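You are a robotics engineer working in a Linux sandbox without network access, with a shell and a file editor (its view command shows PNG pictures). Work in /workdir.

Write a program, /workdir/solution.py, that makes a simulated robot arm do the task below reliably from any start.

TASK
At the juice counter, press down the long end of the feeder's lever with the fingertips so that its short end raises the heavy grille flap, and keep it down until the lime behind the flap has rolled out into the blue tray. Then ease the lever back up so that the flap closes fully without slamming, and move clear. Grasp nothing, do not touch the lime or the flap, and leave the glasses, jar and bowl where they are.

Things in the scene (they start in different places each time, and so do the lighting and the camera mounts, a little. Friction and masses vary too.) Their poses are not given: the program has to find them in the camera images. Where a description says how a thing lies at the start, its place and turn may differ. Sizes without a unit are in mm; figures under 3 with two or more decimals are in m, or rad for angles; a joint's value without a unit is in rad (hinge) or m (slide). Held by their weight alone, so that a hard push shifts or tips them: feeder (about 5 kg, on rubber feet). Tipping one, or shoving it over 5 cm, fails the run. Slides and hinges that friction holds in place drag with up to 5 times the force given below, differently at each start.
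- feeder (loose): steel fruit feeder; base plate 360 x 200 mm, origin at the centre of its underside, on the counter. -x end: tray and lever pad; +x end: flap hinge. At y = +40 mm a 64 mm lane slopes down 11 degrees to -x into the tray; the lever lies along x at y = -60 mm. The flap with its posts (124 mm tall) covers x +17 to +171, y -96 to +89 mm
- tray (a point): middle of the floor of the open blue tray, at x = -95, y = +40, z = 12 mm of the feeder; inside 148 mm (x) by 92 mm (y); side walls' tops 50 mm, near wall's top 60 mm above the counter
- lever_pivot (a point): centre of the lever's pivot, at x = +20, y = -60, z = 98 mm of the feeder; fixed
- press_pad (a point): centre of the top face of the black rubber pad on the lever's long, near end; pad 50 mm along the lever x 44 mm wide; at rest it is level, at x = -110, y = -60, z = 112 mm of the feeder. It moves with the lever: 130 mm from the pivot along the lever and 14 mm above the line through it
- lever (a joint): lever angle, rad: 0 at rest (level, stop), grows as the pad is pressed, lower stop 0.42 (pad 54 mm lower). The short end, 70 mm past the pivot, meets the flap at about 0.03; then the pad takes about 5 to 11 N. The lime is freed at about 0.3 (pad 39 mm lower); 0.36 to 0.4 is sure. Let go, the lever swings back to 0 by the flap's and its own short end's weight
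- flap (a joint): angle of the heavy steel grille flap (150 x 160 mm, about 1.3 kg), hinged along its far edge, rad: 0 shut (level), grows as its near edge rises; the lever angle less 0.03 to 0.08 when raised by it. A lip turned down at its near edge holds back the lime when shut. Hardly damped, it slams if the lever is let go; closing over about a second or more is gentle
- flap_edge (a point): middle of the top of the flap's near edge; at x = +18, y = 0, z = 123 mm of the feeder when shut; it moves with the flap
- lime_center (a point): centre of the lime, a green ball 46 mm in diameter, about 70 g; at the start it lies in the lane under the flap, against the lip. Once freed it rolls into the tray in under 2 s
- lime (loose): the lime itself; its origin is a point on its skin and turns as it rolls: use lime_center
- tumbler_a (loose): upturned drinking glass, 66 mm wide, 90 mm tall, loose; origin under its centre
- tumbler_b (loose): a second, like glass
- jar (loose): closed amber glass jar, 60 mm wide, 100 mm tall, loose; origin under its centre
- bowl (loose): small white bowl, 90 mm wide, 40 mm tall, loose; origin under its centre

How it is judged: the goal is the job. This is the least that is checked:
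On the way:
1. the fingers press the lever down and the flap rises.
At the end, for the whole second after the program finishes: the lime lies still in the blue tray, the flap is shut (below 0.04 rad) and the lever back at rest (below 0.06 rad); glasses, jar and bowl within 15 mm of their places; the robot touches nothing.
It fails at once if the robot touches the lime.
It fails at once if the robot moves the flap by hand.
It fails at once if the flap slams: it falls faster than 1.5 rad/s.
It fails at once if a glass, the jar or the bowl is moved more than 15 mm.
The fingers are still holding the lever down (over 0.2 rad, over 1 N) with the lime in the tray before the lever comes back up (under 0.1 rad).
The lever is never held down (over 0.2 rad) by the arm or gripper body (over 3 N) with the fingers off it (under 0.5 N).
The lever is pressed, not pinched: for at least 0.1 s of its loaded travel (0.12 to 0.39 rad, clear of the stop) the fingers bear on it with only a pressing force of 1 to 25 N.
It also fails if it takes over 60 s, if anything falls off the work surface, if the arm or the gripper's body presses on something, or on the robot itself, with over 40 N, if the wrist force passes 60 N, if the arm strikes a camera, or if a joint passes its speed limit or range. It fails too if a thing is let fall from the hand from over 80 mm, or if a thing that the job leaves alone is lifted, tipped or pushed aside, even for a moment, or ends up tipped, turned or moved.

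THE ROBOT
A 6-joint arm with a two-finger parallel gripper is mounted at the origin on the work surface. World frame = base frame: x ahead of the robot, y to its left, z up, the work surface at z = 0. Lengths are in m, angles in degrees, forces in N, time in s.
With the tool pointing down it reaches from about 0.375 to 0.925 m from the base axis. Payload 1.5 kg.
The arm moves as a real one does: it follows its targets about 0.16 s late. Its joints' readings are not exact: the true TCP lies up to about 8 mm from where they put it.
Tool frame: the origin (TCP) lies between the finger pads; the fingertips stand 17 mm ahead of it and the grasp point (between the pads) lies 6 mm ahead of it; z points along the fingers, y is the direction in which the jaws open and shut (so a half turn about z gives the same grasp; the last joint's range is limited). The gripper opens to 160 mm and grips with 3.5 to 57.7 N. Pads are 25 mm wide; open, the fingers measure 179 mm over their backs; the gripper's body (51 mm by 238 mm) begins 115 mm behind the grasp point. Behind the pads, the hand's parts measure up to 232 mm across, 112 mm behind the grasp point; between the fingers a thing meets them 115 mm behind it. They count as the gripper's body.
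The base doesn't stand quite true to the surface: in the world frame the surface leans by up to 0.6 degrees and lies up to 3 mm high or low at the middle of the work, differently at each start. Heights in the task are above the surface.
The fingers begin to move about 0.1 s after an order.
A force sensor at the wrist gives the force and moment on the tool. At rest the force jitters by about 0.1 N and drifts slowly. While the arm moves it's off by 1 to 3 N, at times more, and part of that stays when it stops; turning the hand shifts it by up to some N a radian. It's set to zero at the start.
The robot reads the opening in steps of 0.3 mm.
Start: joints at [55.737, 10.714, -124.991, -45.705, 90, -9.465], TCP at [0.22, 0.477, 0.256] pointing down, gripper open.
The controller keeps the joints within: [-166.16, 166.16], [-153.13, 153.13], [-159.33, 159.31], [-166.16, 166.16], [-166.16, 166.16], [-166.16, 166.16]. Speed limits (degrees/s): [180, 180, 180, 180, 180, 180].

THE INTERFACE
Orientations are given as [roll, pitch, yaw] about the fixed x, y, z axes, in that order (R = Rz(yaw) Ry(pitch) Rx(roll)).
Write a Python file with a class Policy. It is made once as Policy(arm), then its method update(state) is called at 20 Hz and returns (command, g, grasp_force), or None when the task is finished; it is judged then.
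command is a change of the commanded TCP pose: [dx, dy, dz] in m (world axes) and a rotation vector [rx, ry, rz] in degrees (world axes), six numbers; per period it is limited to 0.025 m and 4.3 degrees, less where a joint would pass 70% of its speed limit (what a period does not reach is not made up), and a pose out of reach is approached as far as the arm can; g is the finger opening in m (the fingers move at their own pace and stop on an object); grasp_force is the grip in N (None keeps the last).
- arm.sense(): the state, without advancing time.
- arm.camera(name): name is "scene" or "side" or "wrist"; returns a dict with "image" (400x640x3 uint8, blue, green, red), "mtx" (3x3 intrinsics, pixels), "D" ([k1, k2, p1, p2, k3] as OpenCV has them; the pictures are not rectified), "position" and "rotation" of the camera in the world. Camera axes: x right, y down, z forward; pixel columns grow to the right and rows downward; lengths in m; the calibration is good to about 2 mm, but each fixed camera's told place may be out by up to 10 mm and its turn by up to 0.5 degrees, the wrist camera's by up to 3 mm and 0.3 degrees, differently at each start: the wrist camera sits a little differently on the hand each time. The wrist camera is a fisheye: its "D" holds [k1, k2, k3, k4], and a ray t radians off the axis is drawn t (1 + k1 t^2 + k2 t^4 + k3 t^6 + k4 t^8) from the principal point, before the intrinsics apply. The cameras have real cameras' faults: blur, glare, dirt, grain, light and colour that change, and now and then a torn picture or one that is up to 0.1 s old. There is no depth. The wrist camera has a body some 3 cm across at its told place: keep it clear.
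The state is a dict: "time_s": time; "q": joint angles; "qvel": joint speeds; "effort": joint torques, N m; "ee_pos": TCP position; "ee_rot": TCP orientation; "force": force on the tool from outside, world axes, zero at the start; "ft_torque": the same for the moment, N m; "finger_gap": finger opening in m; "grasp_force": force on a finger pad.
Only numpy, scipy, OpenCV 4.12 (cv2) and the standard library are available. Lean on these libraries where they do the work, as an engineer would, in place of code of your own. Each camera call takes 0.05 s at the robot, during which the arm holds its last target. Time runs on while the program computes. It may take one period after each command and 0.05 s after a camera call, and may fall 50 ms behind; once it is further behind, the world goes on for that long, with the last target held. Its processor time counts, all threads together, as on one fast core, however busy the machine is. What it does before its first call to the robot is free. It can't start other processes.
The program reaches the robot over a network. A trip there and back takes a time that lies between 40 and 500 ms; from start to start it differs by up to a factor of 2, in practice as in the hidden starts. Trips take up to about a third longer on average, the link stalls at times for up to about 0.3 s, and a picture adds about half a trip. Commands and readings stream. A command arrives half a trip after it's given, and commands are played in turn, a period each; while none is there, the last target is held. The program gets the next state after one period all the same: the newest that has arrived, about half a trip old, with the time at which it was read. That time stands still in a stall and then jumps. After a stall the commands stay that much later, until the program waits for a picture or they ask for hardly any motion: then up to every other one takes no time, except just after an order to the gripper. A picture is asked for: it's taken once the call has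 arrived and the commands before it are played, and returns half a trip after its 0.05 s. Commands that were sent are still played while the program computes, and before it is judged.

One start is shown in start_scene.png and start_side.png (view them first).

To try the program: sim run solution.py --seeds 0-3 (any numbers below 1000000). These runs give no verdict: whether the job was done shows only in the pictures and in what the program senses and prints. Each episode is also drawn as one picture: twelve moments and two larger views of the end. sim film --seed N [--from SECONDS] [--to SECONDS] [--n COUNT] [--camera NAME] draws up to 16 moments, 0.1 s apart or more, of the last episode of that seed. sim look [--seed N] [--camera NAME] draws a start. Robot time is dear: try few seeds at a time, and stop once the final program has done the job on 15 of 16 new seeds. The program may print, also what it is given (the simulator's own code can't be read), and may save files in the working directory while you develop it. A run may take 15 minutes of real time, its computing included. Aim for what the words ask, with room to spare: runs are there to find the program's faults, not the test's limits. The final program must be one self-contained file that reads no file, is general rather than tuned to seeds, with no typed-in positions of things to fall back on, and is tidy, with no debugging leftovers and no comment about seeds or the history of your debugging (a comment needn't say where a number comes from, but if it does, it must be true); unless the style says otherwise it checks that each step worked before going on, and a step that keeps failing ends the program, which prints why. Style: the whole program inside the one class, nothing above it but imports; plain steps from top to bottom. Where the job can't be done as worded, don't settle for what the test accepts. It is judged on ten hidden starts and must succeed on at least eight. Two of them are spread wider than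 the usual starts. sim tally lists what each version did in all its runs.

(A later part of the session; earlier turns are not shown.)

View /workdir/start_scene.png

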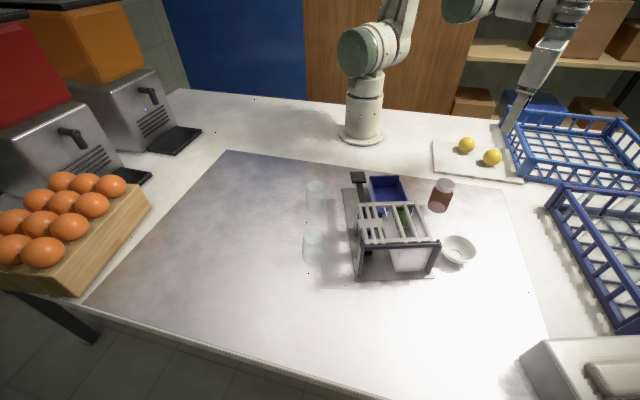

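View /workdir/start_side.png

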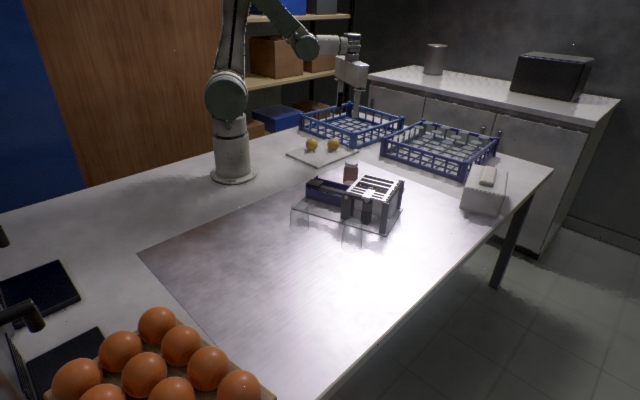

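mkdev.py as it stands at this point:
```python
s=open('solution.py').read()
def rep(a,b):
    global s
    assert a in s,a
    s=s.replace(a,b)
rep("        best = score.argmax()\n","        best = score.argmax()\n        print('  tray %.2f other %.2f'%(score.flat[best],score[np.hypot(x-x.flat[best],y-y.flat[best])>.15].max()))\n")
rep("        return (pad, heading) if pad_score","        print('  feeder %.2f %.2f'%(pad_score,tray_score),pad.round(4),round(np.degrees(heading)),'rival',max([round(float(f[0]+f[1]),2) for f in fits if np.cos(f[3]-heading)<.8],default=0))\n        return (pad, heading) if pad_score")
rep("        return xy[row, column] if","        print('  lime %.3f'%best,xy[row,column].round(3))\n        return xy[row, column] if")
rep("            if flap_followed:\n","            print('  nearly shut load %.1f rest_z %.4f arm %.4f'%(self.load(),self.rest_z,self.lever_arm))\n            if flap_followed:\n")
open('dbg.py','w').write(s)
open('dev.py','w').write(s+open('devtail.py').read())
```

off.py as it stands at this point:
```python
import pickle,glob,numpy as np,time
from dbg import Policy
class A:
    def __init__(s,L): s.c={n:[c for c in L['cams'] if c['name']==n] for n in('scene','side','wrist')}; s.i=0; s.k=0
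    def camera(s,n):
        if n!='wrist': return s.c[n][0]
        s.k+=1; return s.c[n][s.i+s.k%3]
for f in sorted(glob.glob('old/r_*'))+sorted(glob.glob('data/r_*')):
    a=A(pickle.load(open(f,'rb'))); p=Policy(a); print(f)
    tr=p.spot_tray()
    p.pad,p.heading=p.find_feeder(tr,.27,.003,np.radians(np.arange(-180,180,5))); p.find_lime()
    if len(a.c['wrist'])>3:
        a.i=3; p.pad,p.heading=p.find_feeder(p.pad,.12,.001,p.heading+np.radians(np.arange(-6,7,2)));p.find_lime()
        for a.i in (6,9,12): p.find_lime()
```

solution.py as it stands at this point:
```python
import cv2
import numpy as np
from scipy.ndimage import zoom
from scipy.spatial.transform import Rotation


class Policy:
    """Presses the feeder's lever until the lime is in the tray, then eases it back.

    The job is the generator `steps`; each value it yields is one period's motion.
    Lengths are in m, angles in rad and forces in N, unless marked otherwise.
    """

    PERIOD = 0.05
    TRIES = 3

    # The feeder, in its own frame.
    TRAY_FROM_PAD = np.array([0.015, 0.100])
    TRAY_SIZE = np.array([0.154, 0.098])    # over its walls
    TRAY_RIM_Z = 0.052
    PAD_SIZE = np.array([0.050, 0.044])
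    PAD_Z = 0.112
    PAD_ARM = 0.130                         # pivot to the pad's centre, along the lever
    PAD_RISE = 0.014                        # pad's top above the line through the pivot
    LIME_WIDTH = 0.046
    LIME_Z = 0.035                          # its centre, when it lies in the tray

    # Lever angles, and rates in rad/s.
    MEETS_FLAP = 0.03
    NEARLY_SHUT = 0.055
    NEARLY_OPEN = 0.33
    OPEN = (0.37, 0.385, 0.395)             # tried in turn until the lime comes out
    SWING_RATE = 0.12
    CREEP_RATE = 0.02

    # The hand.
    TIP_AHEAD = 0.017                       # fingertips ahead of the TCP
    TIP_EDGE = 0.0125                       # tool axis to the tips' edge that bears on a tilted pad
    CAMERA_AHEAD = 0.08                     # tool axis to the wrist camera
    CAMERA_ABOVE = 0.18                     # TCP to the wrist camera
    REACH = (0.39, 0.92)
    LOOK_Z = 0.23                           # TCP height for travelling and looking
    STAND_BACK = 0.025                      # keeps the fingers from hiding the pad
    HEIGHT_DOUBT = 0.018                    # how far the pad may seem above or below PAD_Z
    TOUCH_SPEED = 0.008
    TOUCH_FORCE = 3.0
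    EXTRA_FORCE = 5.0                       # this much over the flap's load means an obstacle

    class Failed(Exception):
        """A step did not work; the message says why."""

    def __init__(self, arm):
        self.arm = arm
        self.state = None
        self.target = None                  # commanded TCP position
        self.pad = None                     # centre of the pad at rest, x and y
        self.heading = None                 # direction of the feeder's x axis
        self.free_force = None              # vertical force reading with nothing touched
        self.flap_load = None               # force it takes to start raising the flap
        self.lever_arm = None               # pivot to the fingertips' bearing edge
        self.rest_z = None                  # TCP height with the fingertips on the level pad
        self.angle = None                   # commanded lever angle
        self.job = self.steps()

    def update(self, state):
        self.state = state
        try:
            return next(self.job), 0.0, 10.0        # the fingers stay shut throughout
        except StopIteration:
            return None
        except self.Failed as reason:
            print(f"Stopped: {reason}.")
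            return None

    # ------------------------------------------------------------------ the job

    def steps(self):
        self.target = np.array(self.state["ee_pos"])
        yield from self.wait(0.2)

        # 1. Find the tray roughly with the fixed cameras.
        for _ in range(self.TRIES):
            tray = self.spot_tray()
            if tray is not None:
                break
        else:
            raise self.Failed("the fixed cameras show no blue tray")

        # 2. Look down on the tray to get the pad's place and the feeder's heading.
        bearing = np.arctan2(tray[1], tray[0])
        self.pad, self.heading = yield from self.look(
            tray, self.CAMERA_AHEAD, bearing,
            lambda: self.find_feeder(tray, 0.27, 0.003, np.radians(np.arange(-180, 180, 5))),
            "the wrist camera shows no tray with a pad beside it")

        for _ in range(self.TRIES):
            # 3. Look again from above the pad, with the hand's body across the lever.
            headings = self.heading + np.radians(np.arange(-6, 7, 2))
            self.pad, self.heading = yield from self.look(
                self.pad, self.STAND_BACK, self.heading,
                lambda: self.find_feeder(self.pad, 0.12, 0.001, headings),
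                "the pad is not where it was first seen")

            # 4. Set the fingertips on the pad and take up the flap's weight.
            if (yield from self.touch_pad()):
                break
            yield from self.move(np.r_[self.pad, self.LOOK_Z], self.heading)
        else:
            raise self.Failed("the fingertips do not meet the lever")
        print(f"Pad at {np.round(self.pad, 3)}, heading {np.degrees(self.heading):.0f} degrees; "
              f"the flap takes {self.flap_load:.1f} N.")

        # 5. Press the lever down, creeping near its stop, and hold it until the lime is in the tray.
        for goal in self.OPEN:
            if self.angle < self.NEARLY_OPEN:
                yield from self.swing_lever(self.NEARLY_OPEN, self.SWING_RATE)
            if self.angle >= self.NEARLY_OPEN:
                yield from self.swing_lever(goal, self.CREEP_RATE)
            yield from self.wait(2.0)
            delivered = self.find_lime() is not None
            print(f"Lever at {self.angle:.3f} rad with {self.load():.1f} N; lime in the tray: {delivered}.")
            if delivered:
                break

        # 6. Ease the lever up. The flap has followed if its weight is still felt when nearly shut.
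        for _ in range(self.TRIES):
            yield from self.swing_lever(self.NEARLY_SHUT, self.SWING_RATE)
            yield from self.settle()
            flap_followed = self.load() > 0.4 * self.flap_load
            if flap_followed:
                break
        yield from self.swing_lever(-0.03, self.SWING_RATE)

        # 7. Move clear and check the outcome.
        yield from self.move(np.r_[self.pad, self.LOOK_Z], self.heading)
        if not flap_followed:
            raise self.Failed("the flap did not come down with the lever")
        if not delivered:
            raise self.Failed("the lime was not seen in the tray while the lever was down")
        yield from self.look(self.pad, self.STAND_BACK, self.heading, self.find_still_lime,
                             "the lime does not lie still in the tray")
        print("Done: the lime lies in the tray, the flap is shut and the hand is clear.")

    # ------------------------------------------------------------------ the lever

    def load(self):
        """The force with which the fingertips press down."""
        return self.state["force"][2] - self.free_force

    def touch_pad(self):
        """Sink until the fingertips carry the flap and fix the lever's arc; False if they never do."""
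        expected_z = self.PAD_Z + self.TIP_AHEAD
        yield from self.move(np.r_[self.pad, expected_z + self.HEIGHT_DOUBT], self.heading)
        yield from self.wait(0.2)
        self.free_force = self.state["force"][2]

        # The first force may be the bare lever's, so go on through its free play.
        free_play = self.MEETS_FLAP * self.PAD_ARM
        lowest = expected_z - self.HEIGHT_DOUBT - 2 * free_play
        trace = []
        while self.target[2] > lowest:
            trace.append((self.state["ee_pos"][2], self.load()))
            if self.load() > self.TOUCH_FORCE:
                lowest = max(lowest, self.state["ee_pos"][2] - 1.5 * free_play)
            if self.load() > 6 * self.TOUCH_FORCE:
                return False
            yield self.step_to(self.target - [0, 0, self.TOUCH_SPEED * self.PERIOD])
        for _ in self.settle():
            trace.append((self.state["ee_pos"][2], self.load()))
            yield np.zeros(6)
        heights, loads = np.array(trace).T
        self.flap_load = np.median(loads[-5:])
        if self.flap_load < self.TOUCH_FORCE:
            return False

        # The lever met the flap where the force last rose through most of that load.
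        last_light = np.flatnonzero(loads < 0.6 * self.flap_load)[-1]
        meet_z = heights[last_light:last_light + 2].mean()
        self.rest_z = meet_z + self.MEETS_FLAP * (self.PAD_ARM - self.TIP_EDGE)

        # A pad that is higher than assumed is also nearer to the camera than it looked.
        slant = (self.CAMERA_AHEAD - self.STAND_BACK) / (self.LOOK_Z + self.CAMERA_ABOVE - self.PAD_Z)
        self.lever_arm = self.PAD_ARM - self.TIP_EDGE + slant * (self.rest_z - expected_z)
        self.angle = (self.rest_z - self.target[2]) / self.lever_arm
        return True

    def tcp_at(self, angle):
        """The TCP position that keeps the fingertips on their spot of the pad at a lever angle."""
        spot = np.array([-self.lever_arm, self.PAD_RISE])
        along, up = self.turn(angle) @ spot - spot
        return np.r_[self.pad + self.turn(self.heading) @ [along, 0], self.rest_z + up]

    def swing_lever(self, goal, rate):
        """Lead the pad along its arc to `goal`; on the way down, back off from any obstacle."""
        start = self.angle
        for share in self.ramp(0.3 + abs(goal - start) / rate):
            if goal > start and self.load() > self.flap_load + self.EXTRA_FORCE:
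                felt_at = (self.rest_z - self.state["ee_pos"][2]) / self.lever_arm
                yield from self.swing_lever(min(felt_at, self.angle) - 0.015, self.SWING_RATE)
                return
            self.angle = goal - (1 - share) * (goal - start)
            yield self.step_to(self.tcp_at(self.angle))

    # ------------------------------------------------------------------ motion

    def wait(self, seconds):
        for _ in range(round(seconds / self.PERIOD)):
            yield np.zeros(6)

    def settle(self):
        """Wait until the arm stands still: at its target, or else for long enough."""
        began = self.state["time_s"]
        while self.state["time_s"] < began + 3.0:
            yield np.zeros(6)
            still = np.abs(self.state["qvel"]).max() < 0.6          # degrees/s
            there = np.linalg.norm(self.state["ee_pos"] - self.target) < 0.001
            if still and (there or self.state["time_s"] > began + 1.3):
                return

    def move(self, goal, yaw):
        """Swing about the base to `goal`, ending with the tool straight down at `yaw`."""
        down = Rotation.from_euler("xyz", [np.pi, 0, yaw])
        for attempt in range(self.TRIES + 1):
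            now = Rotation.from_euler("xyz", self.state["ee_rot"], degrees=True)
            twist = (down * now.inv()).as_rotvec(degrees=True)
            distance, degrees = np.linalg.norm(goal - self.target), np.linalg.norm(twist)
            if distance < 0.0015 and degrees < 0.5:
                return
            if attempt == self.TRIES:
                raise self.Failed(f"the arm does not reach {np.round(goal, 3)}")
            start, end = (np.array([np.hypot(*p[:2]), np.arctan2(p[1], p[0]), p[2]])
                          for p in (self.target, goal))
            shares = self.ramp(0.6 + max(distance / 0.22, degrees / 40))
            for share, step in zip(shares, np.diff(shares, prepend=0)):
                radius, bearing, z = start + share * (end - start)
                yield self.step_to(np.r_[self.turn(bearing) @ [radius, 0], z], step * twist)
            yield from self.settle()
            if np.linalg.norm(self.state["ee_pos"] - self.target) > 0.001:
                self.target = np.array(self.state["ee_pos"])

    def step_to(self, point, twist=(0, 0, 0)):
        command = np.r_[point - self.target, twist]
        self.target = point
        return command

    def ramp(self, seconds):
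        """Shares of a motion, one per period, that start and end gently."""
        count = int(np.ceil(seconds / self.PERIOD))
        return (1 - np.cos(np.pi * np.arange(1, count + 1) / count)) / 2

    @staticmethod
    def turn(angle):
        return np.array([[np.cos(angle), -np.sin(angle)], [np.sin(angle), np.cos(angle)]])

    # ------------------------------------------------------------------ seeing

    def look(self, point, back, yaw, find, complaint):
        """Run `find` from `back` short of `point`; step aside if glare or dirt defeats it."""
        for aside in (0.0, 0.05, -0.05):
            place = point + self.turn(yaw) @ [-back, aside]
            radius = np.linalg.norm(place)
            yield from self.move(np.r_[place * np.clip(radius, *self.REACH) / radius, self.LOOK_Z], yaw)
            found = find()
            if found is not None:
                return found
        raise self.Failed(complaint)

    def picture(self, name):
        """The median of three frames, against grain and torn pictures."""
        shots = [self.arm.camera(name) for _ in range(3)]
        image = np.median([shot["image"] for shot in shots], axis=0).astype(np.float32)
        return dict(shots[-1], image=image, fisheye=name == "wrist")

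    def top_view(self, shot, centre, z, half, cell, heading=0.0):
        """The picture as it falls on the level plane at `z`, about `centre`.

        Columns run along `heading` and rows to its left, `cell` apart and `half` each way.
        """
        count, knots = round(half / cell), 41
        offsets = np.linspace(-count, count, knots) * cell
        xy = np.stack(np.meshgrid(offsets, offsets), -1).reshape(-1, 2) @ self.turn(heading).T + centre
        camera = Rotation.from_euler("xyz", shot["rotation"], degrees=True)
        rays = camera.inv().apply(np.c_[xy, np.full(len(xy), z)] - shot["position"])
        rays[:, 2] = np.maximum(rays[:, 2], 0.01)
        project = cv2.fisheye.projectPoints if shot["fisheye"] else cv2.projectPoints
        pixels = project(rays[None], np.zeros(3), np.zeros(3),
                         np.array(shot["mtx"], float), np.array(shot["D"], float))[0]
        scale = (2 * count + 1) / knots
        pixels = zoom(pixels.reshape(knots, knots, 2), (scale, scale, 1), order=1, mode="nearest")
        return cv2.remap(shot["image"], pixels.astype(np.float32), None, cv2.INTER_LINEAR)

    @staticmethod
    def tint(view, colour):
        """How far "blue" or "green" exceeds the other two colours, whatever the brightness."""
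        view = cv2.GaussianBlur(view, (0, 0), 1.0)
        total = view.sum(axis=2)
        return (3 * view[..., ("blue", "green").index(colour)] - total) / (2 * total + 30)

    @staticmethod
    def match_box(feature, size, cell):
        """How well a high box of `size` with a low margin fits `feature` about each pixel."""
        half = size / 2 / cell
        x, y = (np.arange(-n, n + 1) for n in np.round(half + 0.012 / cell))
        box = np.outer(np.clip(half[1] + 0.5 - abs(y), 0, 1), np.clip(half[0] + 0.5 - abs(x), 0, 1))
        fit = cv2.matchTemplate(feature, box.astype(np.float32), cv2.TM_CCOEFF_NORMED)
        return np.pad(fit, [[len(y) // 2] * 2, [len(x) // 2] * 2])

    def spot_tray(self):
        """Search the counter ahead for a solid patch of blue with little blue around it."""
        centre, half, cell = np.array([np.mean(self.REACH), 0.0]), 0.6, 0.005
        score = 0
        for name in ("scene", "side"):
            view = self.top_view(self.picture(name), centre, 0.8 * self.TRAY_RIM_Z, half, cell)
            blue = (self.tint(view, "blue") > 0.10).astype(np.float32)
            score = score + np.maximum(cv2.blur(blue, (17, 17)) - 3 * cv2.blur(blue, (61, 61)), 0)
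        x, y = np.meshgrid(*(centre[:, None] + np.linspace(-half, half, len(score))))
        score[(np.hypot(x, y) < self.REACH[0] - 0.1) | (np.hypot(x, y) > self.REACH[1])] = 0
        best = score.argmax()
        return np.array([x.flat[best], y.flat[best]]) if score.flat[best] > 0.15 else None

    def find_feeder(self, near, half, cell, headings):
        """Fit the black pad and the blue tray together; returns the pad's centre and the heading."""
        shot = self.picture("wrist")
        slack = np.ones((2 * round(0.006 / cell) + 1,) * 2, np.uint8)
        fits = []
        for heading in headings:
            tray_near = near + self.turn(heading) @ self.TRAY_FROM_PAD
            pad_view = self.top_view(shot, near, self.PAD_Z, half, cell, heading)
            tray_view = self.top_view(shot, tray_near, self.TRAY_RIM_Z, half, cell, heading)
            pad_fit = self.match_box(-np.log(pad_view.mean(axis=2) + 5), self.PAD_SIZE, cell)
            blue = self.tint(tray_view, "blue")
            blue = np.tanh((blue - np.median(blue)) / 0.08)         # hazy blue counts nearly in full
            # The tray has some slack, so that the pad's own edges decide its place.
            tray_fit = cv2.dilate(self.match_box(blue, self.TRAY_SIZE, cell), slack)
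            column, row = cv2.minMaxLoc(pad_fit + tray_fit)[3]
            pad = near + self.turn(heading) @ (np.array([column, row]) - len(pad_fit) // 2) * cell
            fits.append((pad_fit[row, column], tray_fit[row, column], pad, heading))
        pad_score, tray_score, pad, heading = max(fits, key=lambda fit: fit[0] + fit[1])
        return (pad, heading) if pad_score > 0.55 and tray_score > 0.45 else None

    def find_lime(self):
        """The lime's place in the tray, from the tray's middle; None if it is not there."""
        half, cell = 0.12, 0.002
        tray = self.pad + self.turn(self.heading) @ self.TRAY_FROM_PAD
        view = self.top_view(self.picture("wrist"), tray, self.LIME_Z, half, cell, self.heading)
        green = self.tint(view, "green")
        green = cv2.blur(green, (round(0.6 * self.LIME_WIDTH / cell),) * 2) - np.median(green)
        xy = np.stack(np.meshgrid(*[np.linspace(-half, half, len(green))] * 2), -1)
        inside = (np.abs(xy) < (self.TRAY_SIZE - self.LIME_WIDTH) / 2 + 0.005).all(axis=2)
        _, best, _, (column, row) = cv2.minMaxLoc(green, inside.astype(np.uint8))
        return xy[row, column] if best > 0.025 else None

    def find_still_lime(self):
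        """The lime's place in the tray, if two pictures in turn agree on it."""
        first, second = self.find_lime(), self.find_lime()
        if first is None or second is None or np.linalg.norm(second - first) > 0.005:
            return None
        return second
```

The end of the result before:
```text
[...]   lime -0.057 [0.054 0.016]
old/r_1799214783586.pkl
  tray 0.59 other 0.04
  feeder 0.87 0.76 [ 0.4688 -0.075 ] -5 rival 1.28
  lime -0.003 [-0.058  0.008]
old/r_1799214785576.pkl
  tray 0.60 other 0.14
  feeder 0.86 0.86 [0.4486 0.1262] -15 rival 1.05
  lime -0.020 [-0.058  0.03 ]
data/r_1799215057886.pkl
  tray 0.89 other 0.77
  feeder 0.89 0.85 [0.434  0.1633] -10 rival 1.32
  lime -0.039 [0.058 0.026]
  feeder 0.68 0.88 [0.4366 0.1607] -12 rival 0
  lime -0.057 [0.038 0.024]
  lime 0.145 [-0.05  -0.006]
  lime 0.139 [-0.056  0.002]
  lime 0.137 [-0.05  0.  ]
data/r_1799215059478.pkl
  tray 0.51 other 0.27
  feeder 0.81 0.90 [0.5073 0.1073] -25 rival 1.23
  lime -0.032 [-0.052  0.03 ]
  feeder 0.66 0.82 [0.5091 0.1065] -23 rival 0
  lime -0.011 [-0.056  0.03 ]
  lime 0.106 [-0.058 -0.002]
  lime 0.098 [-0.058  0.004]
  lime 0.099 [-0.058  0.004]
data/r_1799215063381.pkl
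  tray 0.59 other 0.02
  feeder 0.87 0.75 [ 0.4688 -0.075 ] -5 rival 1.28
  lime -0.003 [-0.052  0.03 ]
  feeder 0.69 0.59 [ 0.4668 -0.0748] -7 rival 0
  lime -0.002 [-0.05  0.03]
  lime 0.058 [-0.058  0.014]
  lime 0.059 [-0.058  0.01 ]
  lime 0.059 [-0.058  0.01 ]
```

```bash
cd /workdir; cat > v3.py <<'E'
import pickle,glob,numpy as np,cv2
from solution import Policy
p=Policy(None);rows=[]
for f in sorted(glob.glob('old/r_*'))[:3]:
    L=pickle.load(open(f,'rb')); r=[]
    for n in('scene','side'):
        c=[c for c in L['cams'] if c['name']==n][0]
        v=p.top_view(dict(c,image=c['image'].astype(np.float32),fisheye=False),np.array([.655,0]),.04,.6,.005)
        r+= [v.astype(np.uint8), cv2.cvtColor(((p.tint(v,'blue')>.1)*255).astype(np.uint8),8)]
    rows.append(np.hstack(r))
cv2.imwrite('m.png',cv2.resize(np.vstack(rows),None,fx=1.5,fy=1.5))
E
python3 v3.py
```

View /workdir/m.png

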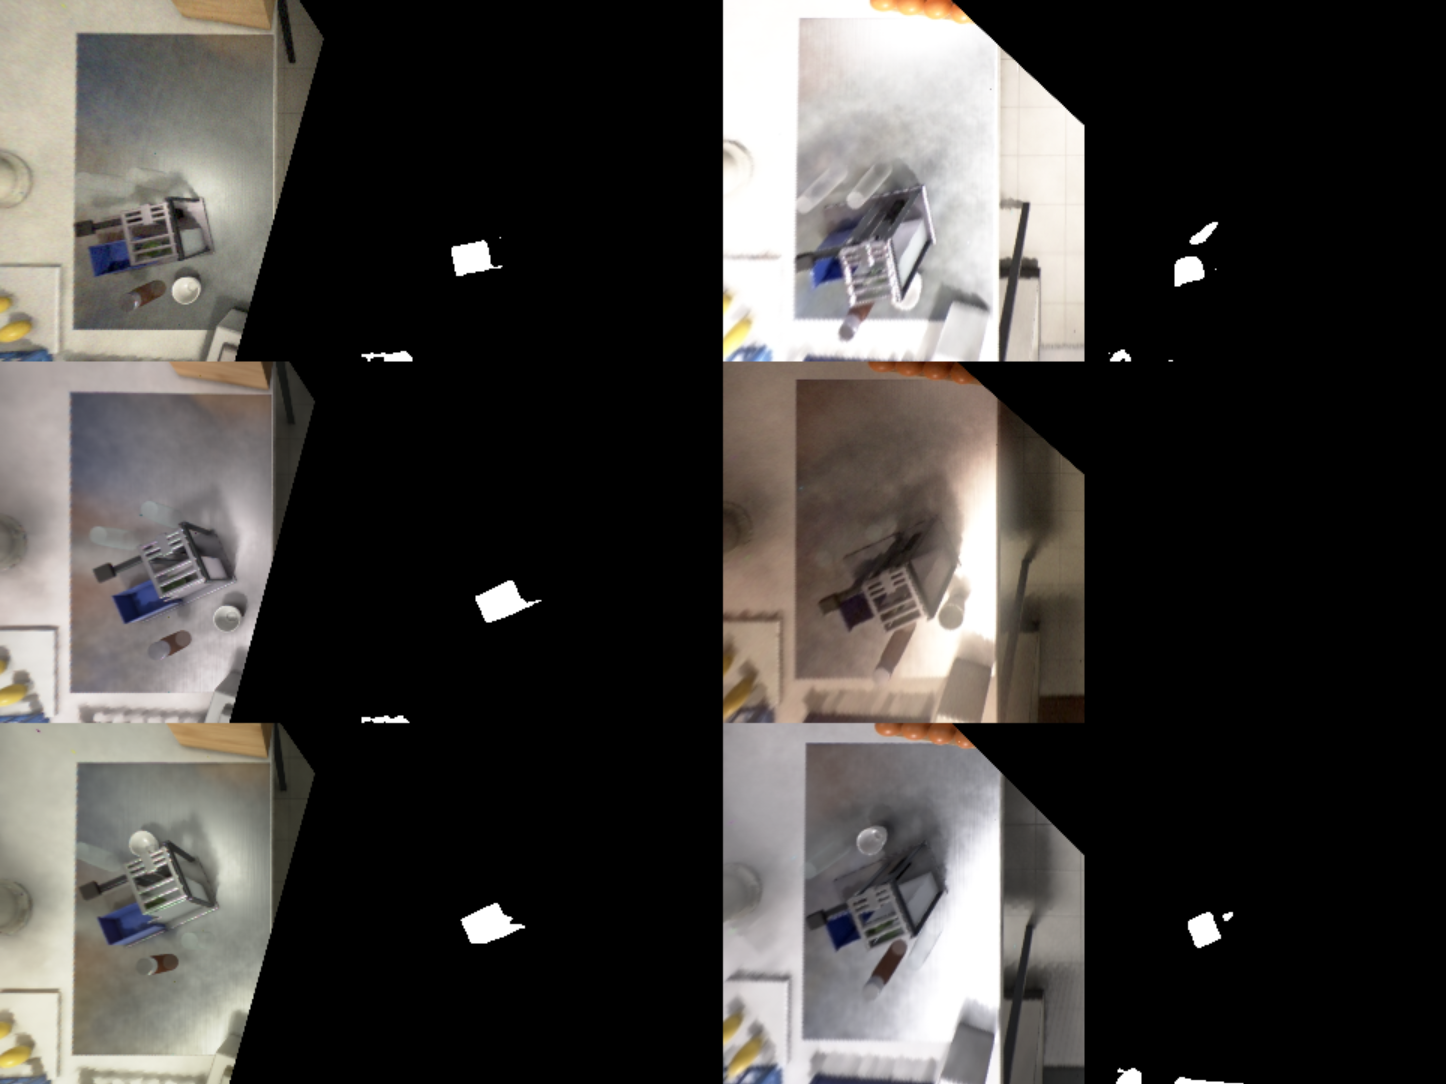

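```bash
cd /workdir; python3 - <<'E'
s=open('solution.py').read()
a=s.index('        centre, half, cell = np.array([np.mean'); b=s.index('        best = score.argmax()')
s=s[:a]+'''        centre, half, cell = np.array([np.mean(self.REACH), 0.0]), 0.62, 0.005
        patch, surround = 17, 61            # in cells
        score = 0
        for name in ("scene", "side"):
            view = self.top_view(self.picture(name), centre, 0.8 * self.TRAY_RIM_Z, half, cell)
            blue = self.tint(view, "blue")
            blue = (blue > np.median(blue[view.any(axis=2)]) + 0.10).astype(np.float32)
            score += np.maximum(cv2.blur(blue, (patch,) * 2) - 3 * cv2.blur(blue, (surround,) * 2), 0)
        x, y = np.meshgrid(*(centre[:, None] + np.linspace(-half, half, len(score))))
        # A patch counts only if it is near the arm's reach and its whole surround is in the view.
        radius = np.hypot(x, y)
        score[(radius < self.REACH[0] - 0.1) | (radius > self.REACH[1])] = 0
        score[np.abs(y) > half - surround / 2 * cell] = 0
'''+s[b:]
s=s.replace("/ 2 + 0.005).all","/ 2 + 0.008).all")
open('solution.py','w').write(s)
E
python3 mkdev.py; python3 off.py | grep -E "tray|lime 0"; mv data/r_* old/; sim run dev.py --seeds 10-13
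```

```text
  tray 0.88 other 0.03
  tray 0.66 other 0.00
  tray 1.06 other 0.00
  tray 0.93 other 0.00
  tray 0.55 other 0.00
  tray 0.58 other 0.00
  tray 0.88 other 0.03
  lime 0.145 [-0.05  -0.006]
  lime 0.139 [-0.056  0.002]
  lime 0.137 [-0.05  0.  ]
  tray 0.72 other 0.00
  lime 0.106 [-0.058 -0.002]
  lime 0.098 [-0.056  0.006]
  lime 0.099 [-0.056  0.006]
  tray 0.55 other 0.00
  lime 0.059 [-0.062  0.014]
  lime 0.059 [-0.058  0.01 ]
  lime 0.059 [-0.058  0.01 ]
seed 10: ran (31.67 s, 0.92 s of it while the program computed)
  peaks (forces smoothed over 0.04 s; joint_speed as a share of its limit): {'wrist_N': 12.51, 'joint_speed': 0.2}
  printed:
      tray 0.60 other 0.00
      feeder 0.88 0.91 [ 0.4577 -0.0832] -20 rival 1.44
      feeder 0.80 0.90 [ 0.4573 -0.0841] -20 rival 0
    Pad at [ 0.457 -0.084], heading -20 degrees; the flap takes 9.8 N.
      lime 0.124 [-0.058 -0.006]
    Lever at 0.370 rad with 7.2 N; lime in the tray: True.
      nearly shut load 7.2 rest_z 0.1343 arm 0.1185
      lime 0.123 [-0.056 -0.006]
      lime 0.124 [-0.056 -0.006]
    Done: the lime lies in the tray, the flap is shut and the hand is clear.
    data/r_1799215405344.pkl
seed 11: ran (31.89 s, 0.89 s of it while the program computed)
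  peaks (forces smoothed over 0.04 s; joint_speed as a share of its limit): {'wrist_N': 11.45, 'joint_speed': 0.23}
  printed:
      tray 0.83 other 0.00
      feeder 0.78 0.92 [0.4302 0.044 ] -25 rival 1.49
      feeder 0.71 0.92 [0.4289 0.0435] -27 rival 0
    Pad at [0.429 0.044], heading -27 degrees; the flap takes 9.6 N.
      lime 0.129 [-0.054  0.002]
    Lever at 0.370 rad with 7.2 N; lime in the tray: True.
      nearly shut load 6.8 rest_z 0.1287 arm 0.1174
      lime 0.127 [-0.052  0.002]
      lime 0.127 [-0.052  0.002]
    Done: the lime lies in the tray, the flap is shut and the hand is clear.
    data/r_1799215409236.pkl
seed 12: ran (31.77 s, 0.88 s of it while the program computed)
  peaks (forces smoothed over 0.04 s; joint_speed as a share of its limit): {'wrist_N': 10.32, 'joint_speed': 0.22}
  printed:
      tray 1.02 other 0.00
      feeder 0.87 0.91 [0.3829 0.1963] -20 rival 1.52
      feeder 0.80 0.88 [0.3851 0.1967] -18 rival 0
    Pad at [0.385 0.197], heading -18 degrees; the flap takes 8.6 N.
      lime 0.137 [-0.046 -0.006]
    Lever at 0.370 rad with 7.0 N; lime in the tray: True.
      nearly shut load 5.6 rest_z 0.1315 arm 0.1180
      lime 0.135 [-0.05  -0.004]
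      lime 0.136 [-0.05  -0.006]
    Done: the lime lies in the tray, the flap is shut and the hand is clear.
    data/r_1799215407280.pkl
seed 13: ran (32.25 s, 0.89 s of it while the program computed)
  peaks (forces smoothed over 0.04 s; joint_speed as a share of its limit): {'wrist_N': 13.3, 'joint_speed': 0.21}
  printed:
      tray 0.79 other 0.00
      feeder 0.92 0.91 [0.4029 0.1944] -15 rival 1.21
      feeder 0.80 0.87 [0.4007 0.1938] -13 rival 0
    Pad at [0.401 0.194], heading -13 degrees; the flap takes 10.7 N.
      lime 0.125 [-0.05   0.004]
    Lever at 0.370 rad with 8.2 N; lime in the tray: True.
      nearly shut load 7.9 rest_z 0.1338 arm 0.1184
      lime 0.123 [-0.05   0.006]
      lime 0.125 [-0.052  0.004]
    Done: the lime lies in the tray, the flap is shut and the hand is clear.
    data/r_1799215413877.pkl
seed 10 drawn, picture: /workdir/pics/film_14_10.png
seed 11 drawn, picture: /workdir/pics/film_14_11.png
seed 12 drawn, picture: /workdir/pics/film_14_12.png
seed 13 drawn, picture: /workdir/pics/film_14_13.png
4 run
```

View /workdir/pics/film_14_12.png

```bash
cd /workdir; sim film --seed 12 --from 16 --to 30 --n 16 --camera side; python3 - <<'E'
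import pickle,glob,numpy as np
for f in sorted(glob.glob('data/r_*')):
    L=pickle.load(open(f,'rb')); S=L['st']
    t=np.array([s['time_s'] for s in S]); z=np.array([s['ee_pos'][2] for s in S]); k=np.diff(t)>0.02
    v=np.diff(z)[k]/np.diff(t)[k]; zz=z[1:][k]
    print(f,'max lever rate up',(v[zz<.13].max()/.118).round(2),'down',(v[zz<.13].min()/.118).round(2),'q3',min(s['q'][2] for s in S).round(), 'gaps',np.sort(np.diff(t))[-9:].round(2))
E
```

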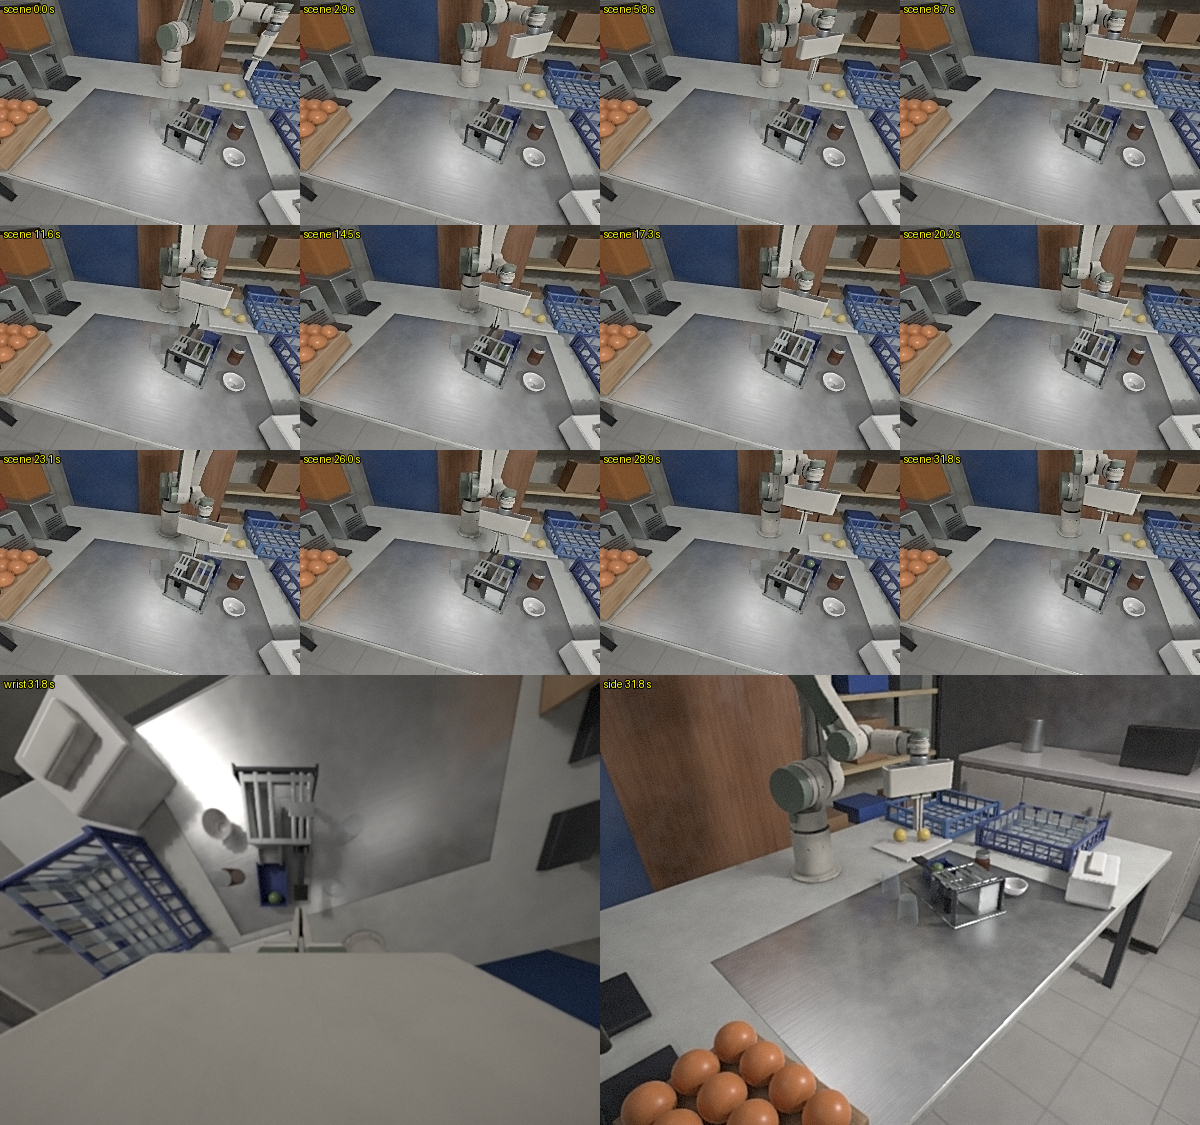

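```text
picture: /workdir/pics/part_0_12.png
data/r_1799215405344.pkl max lever rate up 0.17 down -0.17 q3 -147.0 gaps [0.06 0.06 0.06 0.06 0.06 0.68 0.84 1.43 1.46]
data/r_1799215407280.pkl max lever rate up 0.17 down -0.16 q3 -149.0 gaps [0.06 0.06 0.06 0.08 0.11 0.69 0.82 1.32 1.44]
data/r_1799215409236.pkl max lever rate up 0.17 down -0.17 q3 -149.0 gaps [0.06 0.06 0.06 0.06 0.06 0.64 0.77 1.22 1.42]
data/r_1799215413877.pkl max lever rate up 0.18 down -0.17 q3 -147.0 gaps [0.06 0.06 0.17 0.2  0.21 0.91 1.06 1.4  1.44]
```

View /workdir/pics/part_0_12.png

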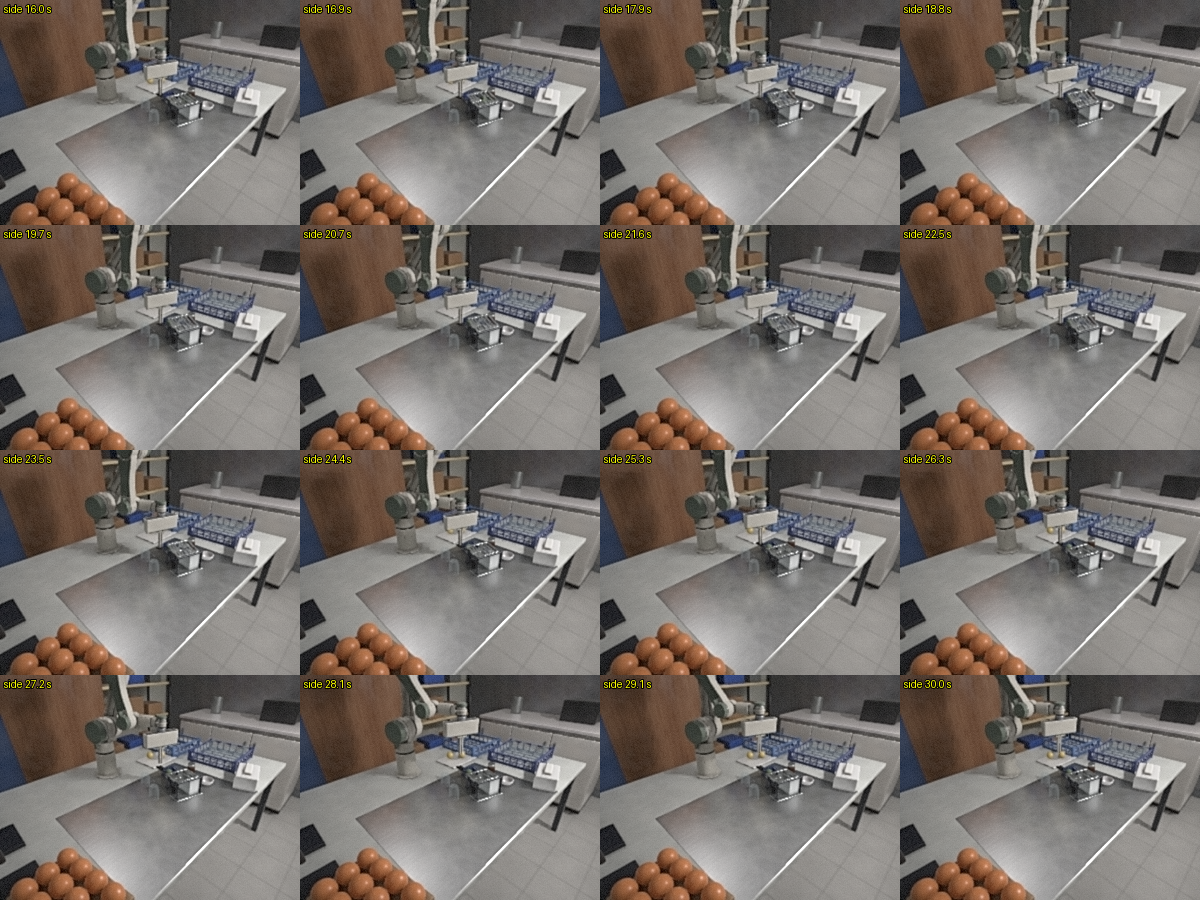

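```bash
cd /workdir; python3 - <<'E'
s=open('solution.py').read()
a="""        bearing = np.arctan2(tray[1], tray[0])
        self.pad"""
assert a in s
s=s.replace(a,"""        bearing = np.arctan2(tray[1], tray[0])
        headings = np.radians(np.arange(-90, 91, 5))        # the pad is at the feeder's near end
        self.pad""")
s=s.replace("0.27, 0.003, np.radians(np.arange(-180, 180, 5)))","0.27, 0.003, headings)")
open('solution.py','w').write(s)
E
python3 mkdev.py; python3 - <<'E'
import pickle,glob,numpy as np,re
exec(open('off.py').read().split('for f in')[0])
for f in sorted(glob.glob('data/r_*')):
    a=A(pickle.load(open(f,'rb'))); p=Policy(a); p.find_feeder(p.spot_tray(),.27,.003,np.radians(np.arange(-90,91,5)))
E
sim run solution.py --seeds 100-107
```

```text
  tray 0.60 other 0.00
  feeder 0.88 0.91 [ 0.4577 -0.0832] -20 rival 0.97
  tray 1.02 other 0.00
  feeder 0.87 0.91 [0.3829 0.1963] -20 rival 0.99
  tray 0.82 other 0.00
  feeder 0.78 0.92 [0.4302 0.044 ] -25 rival 0.99
  tray 0.79 other 0.00
  feeder 0.92 0.91 [0.4029 0.1944] -15 rival 1.0
seed 100: ran (32.0 s, 0.47 s of it while the program computed)
  peaks (forces smoothed over 0.04 s; joint_speed as a share of its limit): {'wrist_N': 13.51, 'joint_speed': 0.2}
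  printed:
    Pad at [0.444 0.065], heading -25 degrees; the flap takes 11.2 N.
    Lever at 0.370 rad with 8.3 N; lime in the tray: True.
    Done: the lime lies in the tray, the flap is shut and the hand is clear.
seed 101: ran (32.19 s, 0.4 s of it while the program computed)
  peaks (forces smoothed over 0.04 s; joint_speed as a share of its limit): {'wrist_N': 14.01, 'joint_speed': 0.19}
  printed:
    Pad at [ 0.518 -0.109], heading 5 degrees; the flap takes 11.5 N.
    Lever at 0.370 rad with 8.7 N; lime in the tray: True.
    Done: the lime lies in the tray, the flap is shut and the hand is clear.
seed 102: ran (33.03 s, 0.46 s of it while the program computed)
  peaks (forces smoothed over 0.04 s; joint_speed as a share of its limit): {'wrist_N': 13.38, 'joint_speed': 0.21}
  printed:
    Pad at [0.45  0.002], heading -10 degrees; the flap takes 10.9 N.
    Lever at 0.370 rad with 7.9 N; lime in the tray: True.
    Done: the lime lies in the tray, the flap is shut and the hand is clear.
seed 103: ran (34.56 s, 0.39 s of it while the program computed)
  peaks (forces smoothed over 0.04 s; joint_speed as a share of its limit): {'wrist_N': 10.05, 'joint_speed': 0.24}
  printed:
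    Pad at [ 0.417 -0.289], heading 22 degrees; the flap takes 8.2 N.
    Lever at 0.370 rad with 6.4 N; lime in the tray: True.
    Done: the lime lies in the tray, the flap is shut and the hand is clear.
seed 104: ran (31.64 s, 0.42 s of it while the program computed)
  peaks (forces smoothed over 0.04 s; joint_speed as a share of its limit): {'wrist_N': 14.51, 'joint_speed': 0.23}
  printed:
    Pad at [0.424 0.039], heading -22 degrees; the flap takes 12.2 N.
    Lever at 0.370 rad with 8.8 N; lime in the tray: True.
    Done: the lime lies in the tray, the flap is shut and the hand is clear.
seed 105: ran (30.55 s, 0.38 s of it while the program computed)
  peaks (forces smoothed over 0.04 s; joint_speed as a share of its limit): {'wrist_N': 11.97, 'joint_speed': 0.21}
  printed:
    Pad at [0.431 0.039], heading 2 degrees; the flap takes 9.8 N.
    Lever at 0.370 rad with 7.2 N; lime in the tray: True.
    Done: the lime lies in the tray, the flap is shut and the hand is clear.
seed 106: ran (32.77 s, 0.45 s of it while the program computed)
  peaks (forces smoothed over 0.04 s; joint_speed as a share of its limit): {'wrist_N': 10.34, 'joint_speed': 0.22}
  printed:
    Pad at [ 0.436 -0.231], heading -2 degrees; the flap takes 8.1 N.
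    Lever at 0.370 rad with 6.2 N; lime in the tray: True.
    Done: the lime lies in the tray, the flap is shut and the hand is clear.
seed 107: ran (33.52 s, 0.42 s of it while the program computed)
  peaks (forces smoothed over 0.04 s; joint_speed as a share of its limit): {'wrist_N': 12.77, 'joint_speed': 0.25}
  printed:
    Pad at [ 0.43  -0.198], heading 15 degrees; the flap takes 10.7 N.
    Lever at 0.370 rad with 8.2 N; lime in the tray: True.
    Done: the lime lies in the tray, the flap is shut and the hand is clear.
seed 100 drawn, picture: /workdir/pics/film_22_100.png
seed 101 drawn, picture: /workdir/pics/film_22_101.png
seed 102 drawn, picture: /workdir/pics/film_22_102.png
seed 103 drawn, picture: /workdir/pics/film_22_103.png
seed 104 drawn, picture: /workdir/pics/film_22_104.png
seed 105 drawn, picture: /workdir/pics/film_22_105.png
seed 106 drawn, picture: /workdir/pics/film_22_106.png
seed 107 drawn, picture: /workdir/pics/film_22_107.png
8 run
```

```bash
cd /workdir; sim run solution.py --seeds 108-115 | grep -v drawn; python3 - <<'E'
import cv2,numpy as np,glob
for k,rng in enumerate((range(100,108),range(108,116))):
    T=[]
    for s in rng:
        im=cv2.imread(glob.glob(f'pics/film_*_{s}.png')[0])
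        c=lambda r,q: cv2.resize(im[r*225+70:r*225+210,q*300+70:q*300+280],(330,220),interpolation=cv2.INTER_CUBIC)
        T.append(np.hstack([c(0,0),c(2,3),im[675+70:675+290,190:410]]))
    cv2.imwrite(f'e{k}.png',np.vstack([np.hstack(T[i:i+2]) for i in range(0,8,2)]))
E
```

View /workdir/e0.png

View /workdir/e1.png

```text
seed 108: ran (30.6 s, 0.42 s of it while the program computed)
  peaks (forces smoothed over 0.04 s; joint_speed as a share of its limit): {'wrist_N': 11.83, 'joint_speed': 0.19}
  printed:
    Pad at [0.455 0.079], heading -8 degrees; the flap takes 9.4 N.
    Lever at 0.370 rad with 7.3 N; lime in the tray: True.
    Done: the lime lies in the tray, the flap is shut and the hand is clear.
seed 109: ran (30.75 s, 0.42 s of it while the program computed)
  peaks (forces smoothed over 0.04 s; joint_speed as a share of its limit): {'wrist_N': 13.36, 'joint_speed': 0.2}
  printed:
    Pad at [0.428 0.166], heading -10 degrees; the flap takes 11.1 N.
    Lever at 0.370 rad with 8.2 N; lime in the tray: True.
    Done: the lime lies in the tray, the flap is shut and the hand is clear.
seed 110: ran (30.77 s, 0.43 s of it while the program computed)
  peaks (forces smoothed over 0.04 s; joint_speed as a share of its limit): {'wrist_N': 11.46, 'joint_speed': 0.2}
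  printed:
    Pad at [ 0.499 -0.093], heading 0 degrees; the flap takes 9.1 N.
    Lever at 0.370 rad with 7.1 N; lime in the tray: True.
    Done: the lime lies in the tray, the flap is shut and the hand is clear.
seed 111: ran (32.36 s, 0.44 s of it while the program computed)
  peaks (forces smoothed over 0.04 s; joint_speed as a share of its limit): {'wrist_N': 13.38, 'joint_speed': 0.25}
  printed:
    Pad at [ 0.409 -0.278], heading 10 degrees; the flap takes 10.9 N.
    Lever at 0.370 rad with 8.4 N; lime in the tray: True.
    Done: the lime lies in the tray, the flap is shut and the hand is clear.
seed 112: ran (31.35 s, 0.39 s of it while the program computed)
  peaks (forces smoothed over 0.04 s; joint_speed as a share of its limit): {'wrist_N': 10.89, 'joint_speed': 0.21}
  printed:
    Pad at [0.438 0.107], heading -27 degrees; the flap takes 8.9 N.
    Lever at 0.370 rad with 6.8 N; lime in the tray: True.
    Done: the lime lies in the tray, the flap is shut and the hand is clear.
seed 113: ran (32.05 s, 0.44 s of it while the program computed)
  peaks (forces smoothed over 0.04 s; joint_speed as a share of its limit): {'wrist_N': 11.8, 'joint_speed': 0.21}
  printed:
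    Pad at [ 0.459 -0.15 ], heading 7 degrees; the flap takes 9.4 N.
    Lever at 0.370 rad with 7.0 N; lime in the tray: True.
    Done: the lime lies in the tray, the flap is shut and the hand is clear.
seed 114: ran (34.04 s, 0.44 s of it while the program computed)
  peaks (forces smoothed over 0.04 s; joint_speed as a share of its limit): {'wrist_N': 11.34, 'joint_speed': 0.24}
  printed:
    Pad at [ 0.493 -0.289], heading 12 degrees; the flap takes 9.2 N.
    Lever at 0.370 rad with 6.9 N; lime in the tray: True.
    Done: the lime lies in the tray, the flap is shut and the hand is clear.
seed 115: ran (31.65 s, 0.42 s of it while the program computed)
  peaks (forces smoothed over 0.04 s; joint_speed as a share of its limit): {'wrist_N': 14.13, 'joint_speed': 0.21}
  printed:
    Pad at [ 0.448 -0.008], heading 18 degrees; the flap takes 11.7 N.
    Lever at 0.370 rad with 8.5 N; lime in the tray: True.
    Done: the lime lies in the tray, the flap is shut and the hand is clear.
8 run
```

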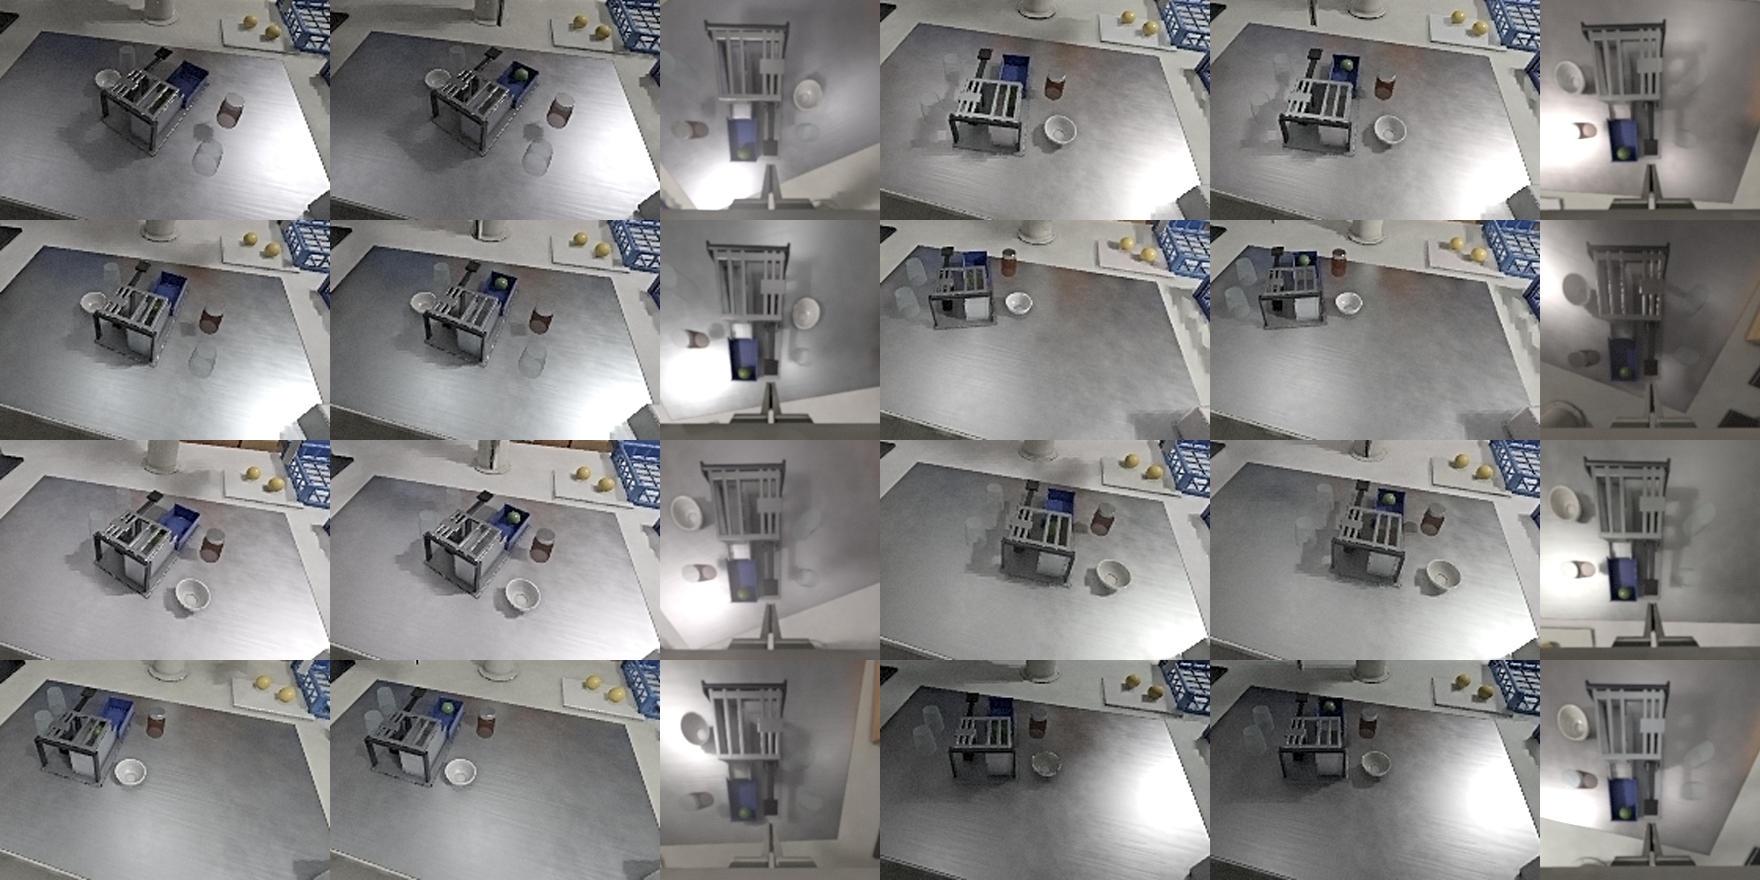

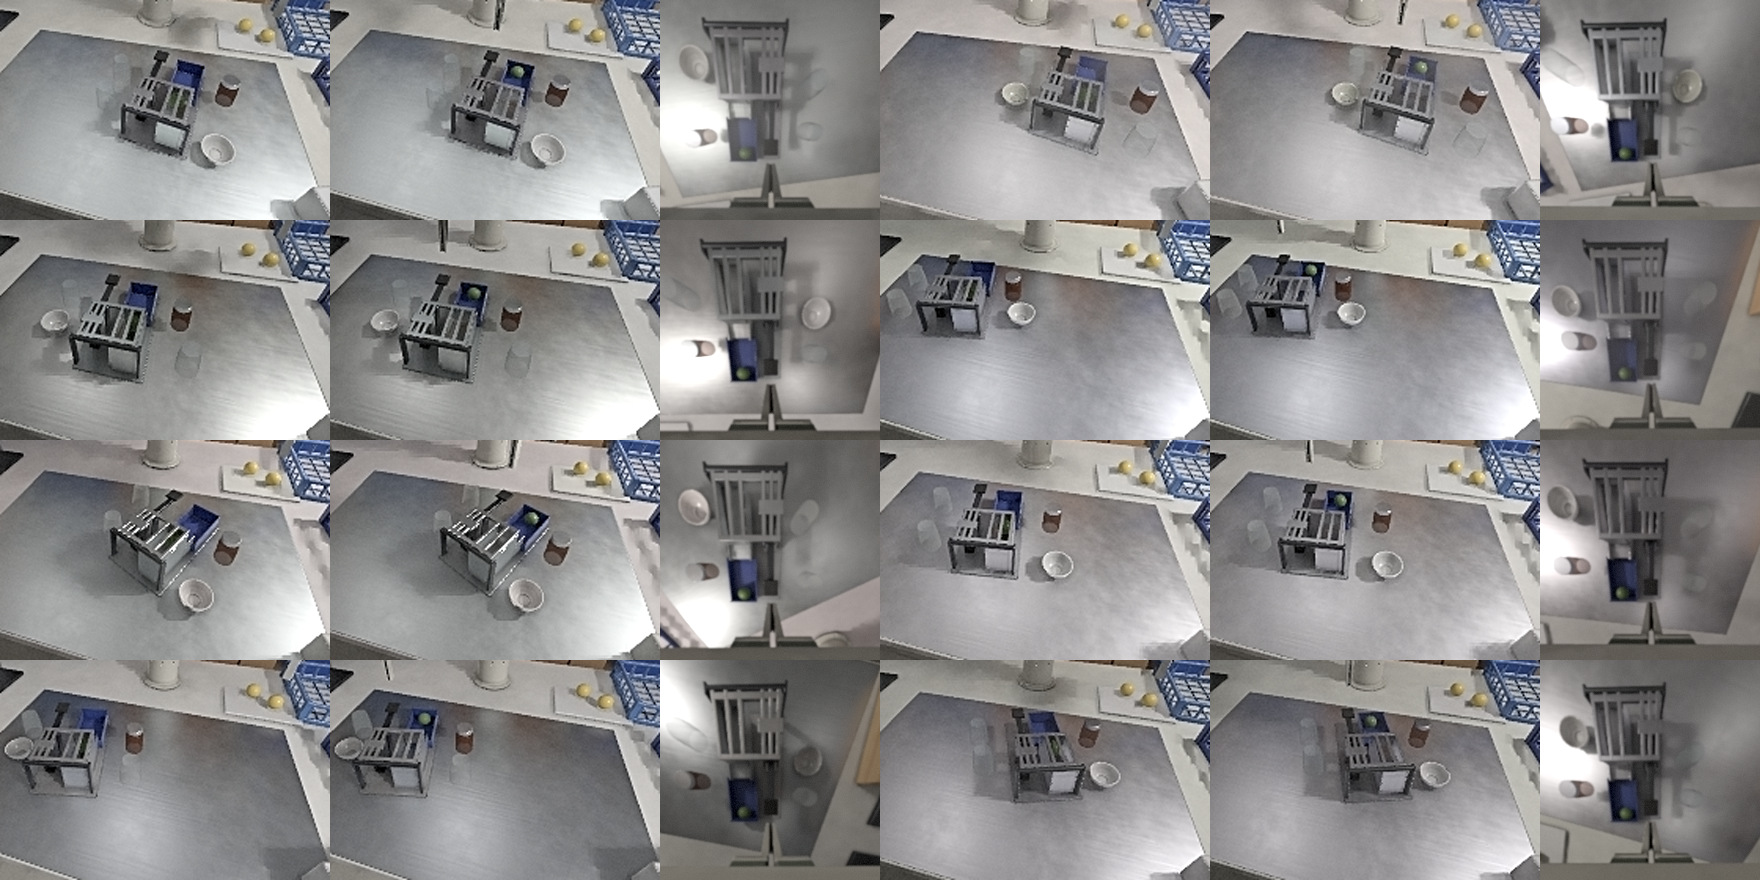

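```bash
cd /workdir; sim tally | tail -25; grep -nE "print|open\(|seed|PROBE" solution.py; rm -rf dev.py dbg.py devtail.py mkdev.py off.py v?.py survey.py m.png m2.png e?.png data old __pycache__; ls
```

```text
version 1, survey.py: 1 runs, on seeds 1; peak wrist force 1 N, highest fall 0 mm, largest shift of a thing to be left alone 0 mm
version 2, dev.py: 6 runs, on seeds 2-7; peak wrist force 1 N, highest fall 0 mm, largest shift of a thing to be left alone 0 mm
version 3, dev.py: 3 runs, on seeds 4-6; peak wrist force 21 N, highest fall 45 mm, largest shift of a thing to be left alone 0 mm
version 4, dev.py: 4 runs, on seeds 10-13; peak wrist force 13 N, highest fall 47 mm, largest shift of a thing to be left alone 0 mm
version 5, solution.py as it stands: 16 runs, on seeds 100-115; peak wrist force 14 N, highest fall 45 mm, largest shift of a thing to be left alone 0 mm
72:            print(f"Stopped: {reason}.")
111:        print(f"Pad at {np.round(self.pad, 3)}, heading {np.degrees(self.heading):.0f} degrees; "
122:            print(f"Lever at {self.angle:.3f} rad with {self.load():.1f} N; lime in the tray: {delivered}.")
143:        print("Done: the lime lies in the tray, the flap is shut and the hand is clear.")
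pics
solution.py
start_scene.png
start_side.png
```

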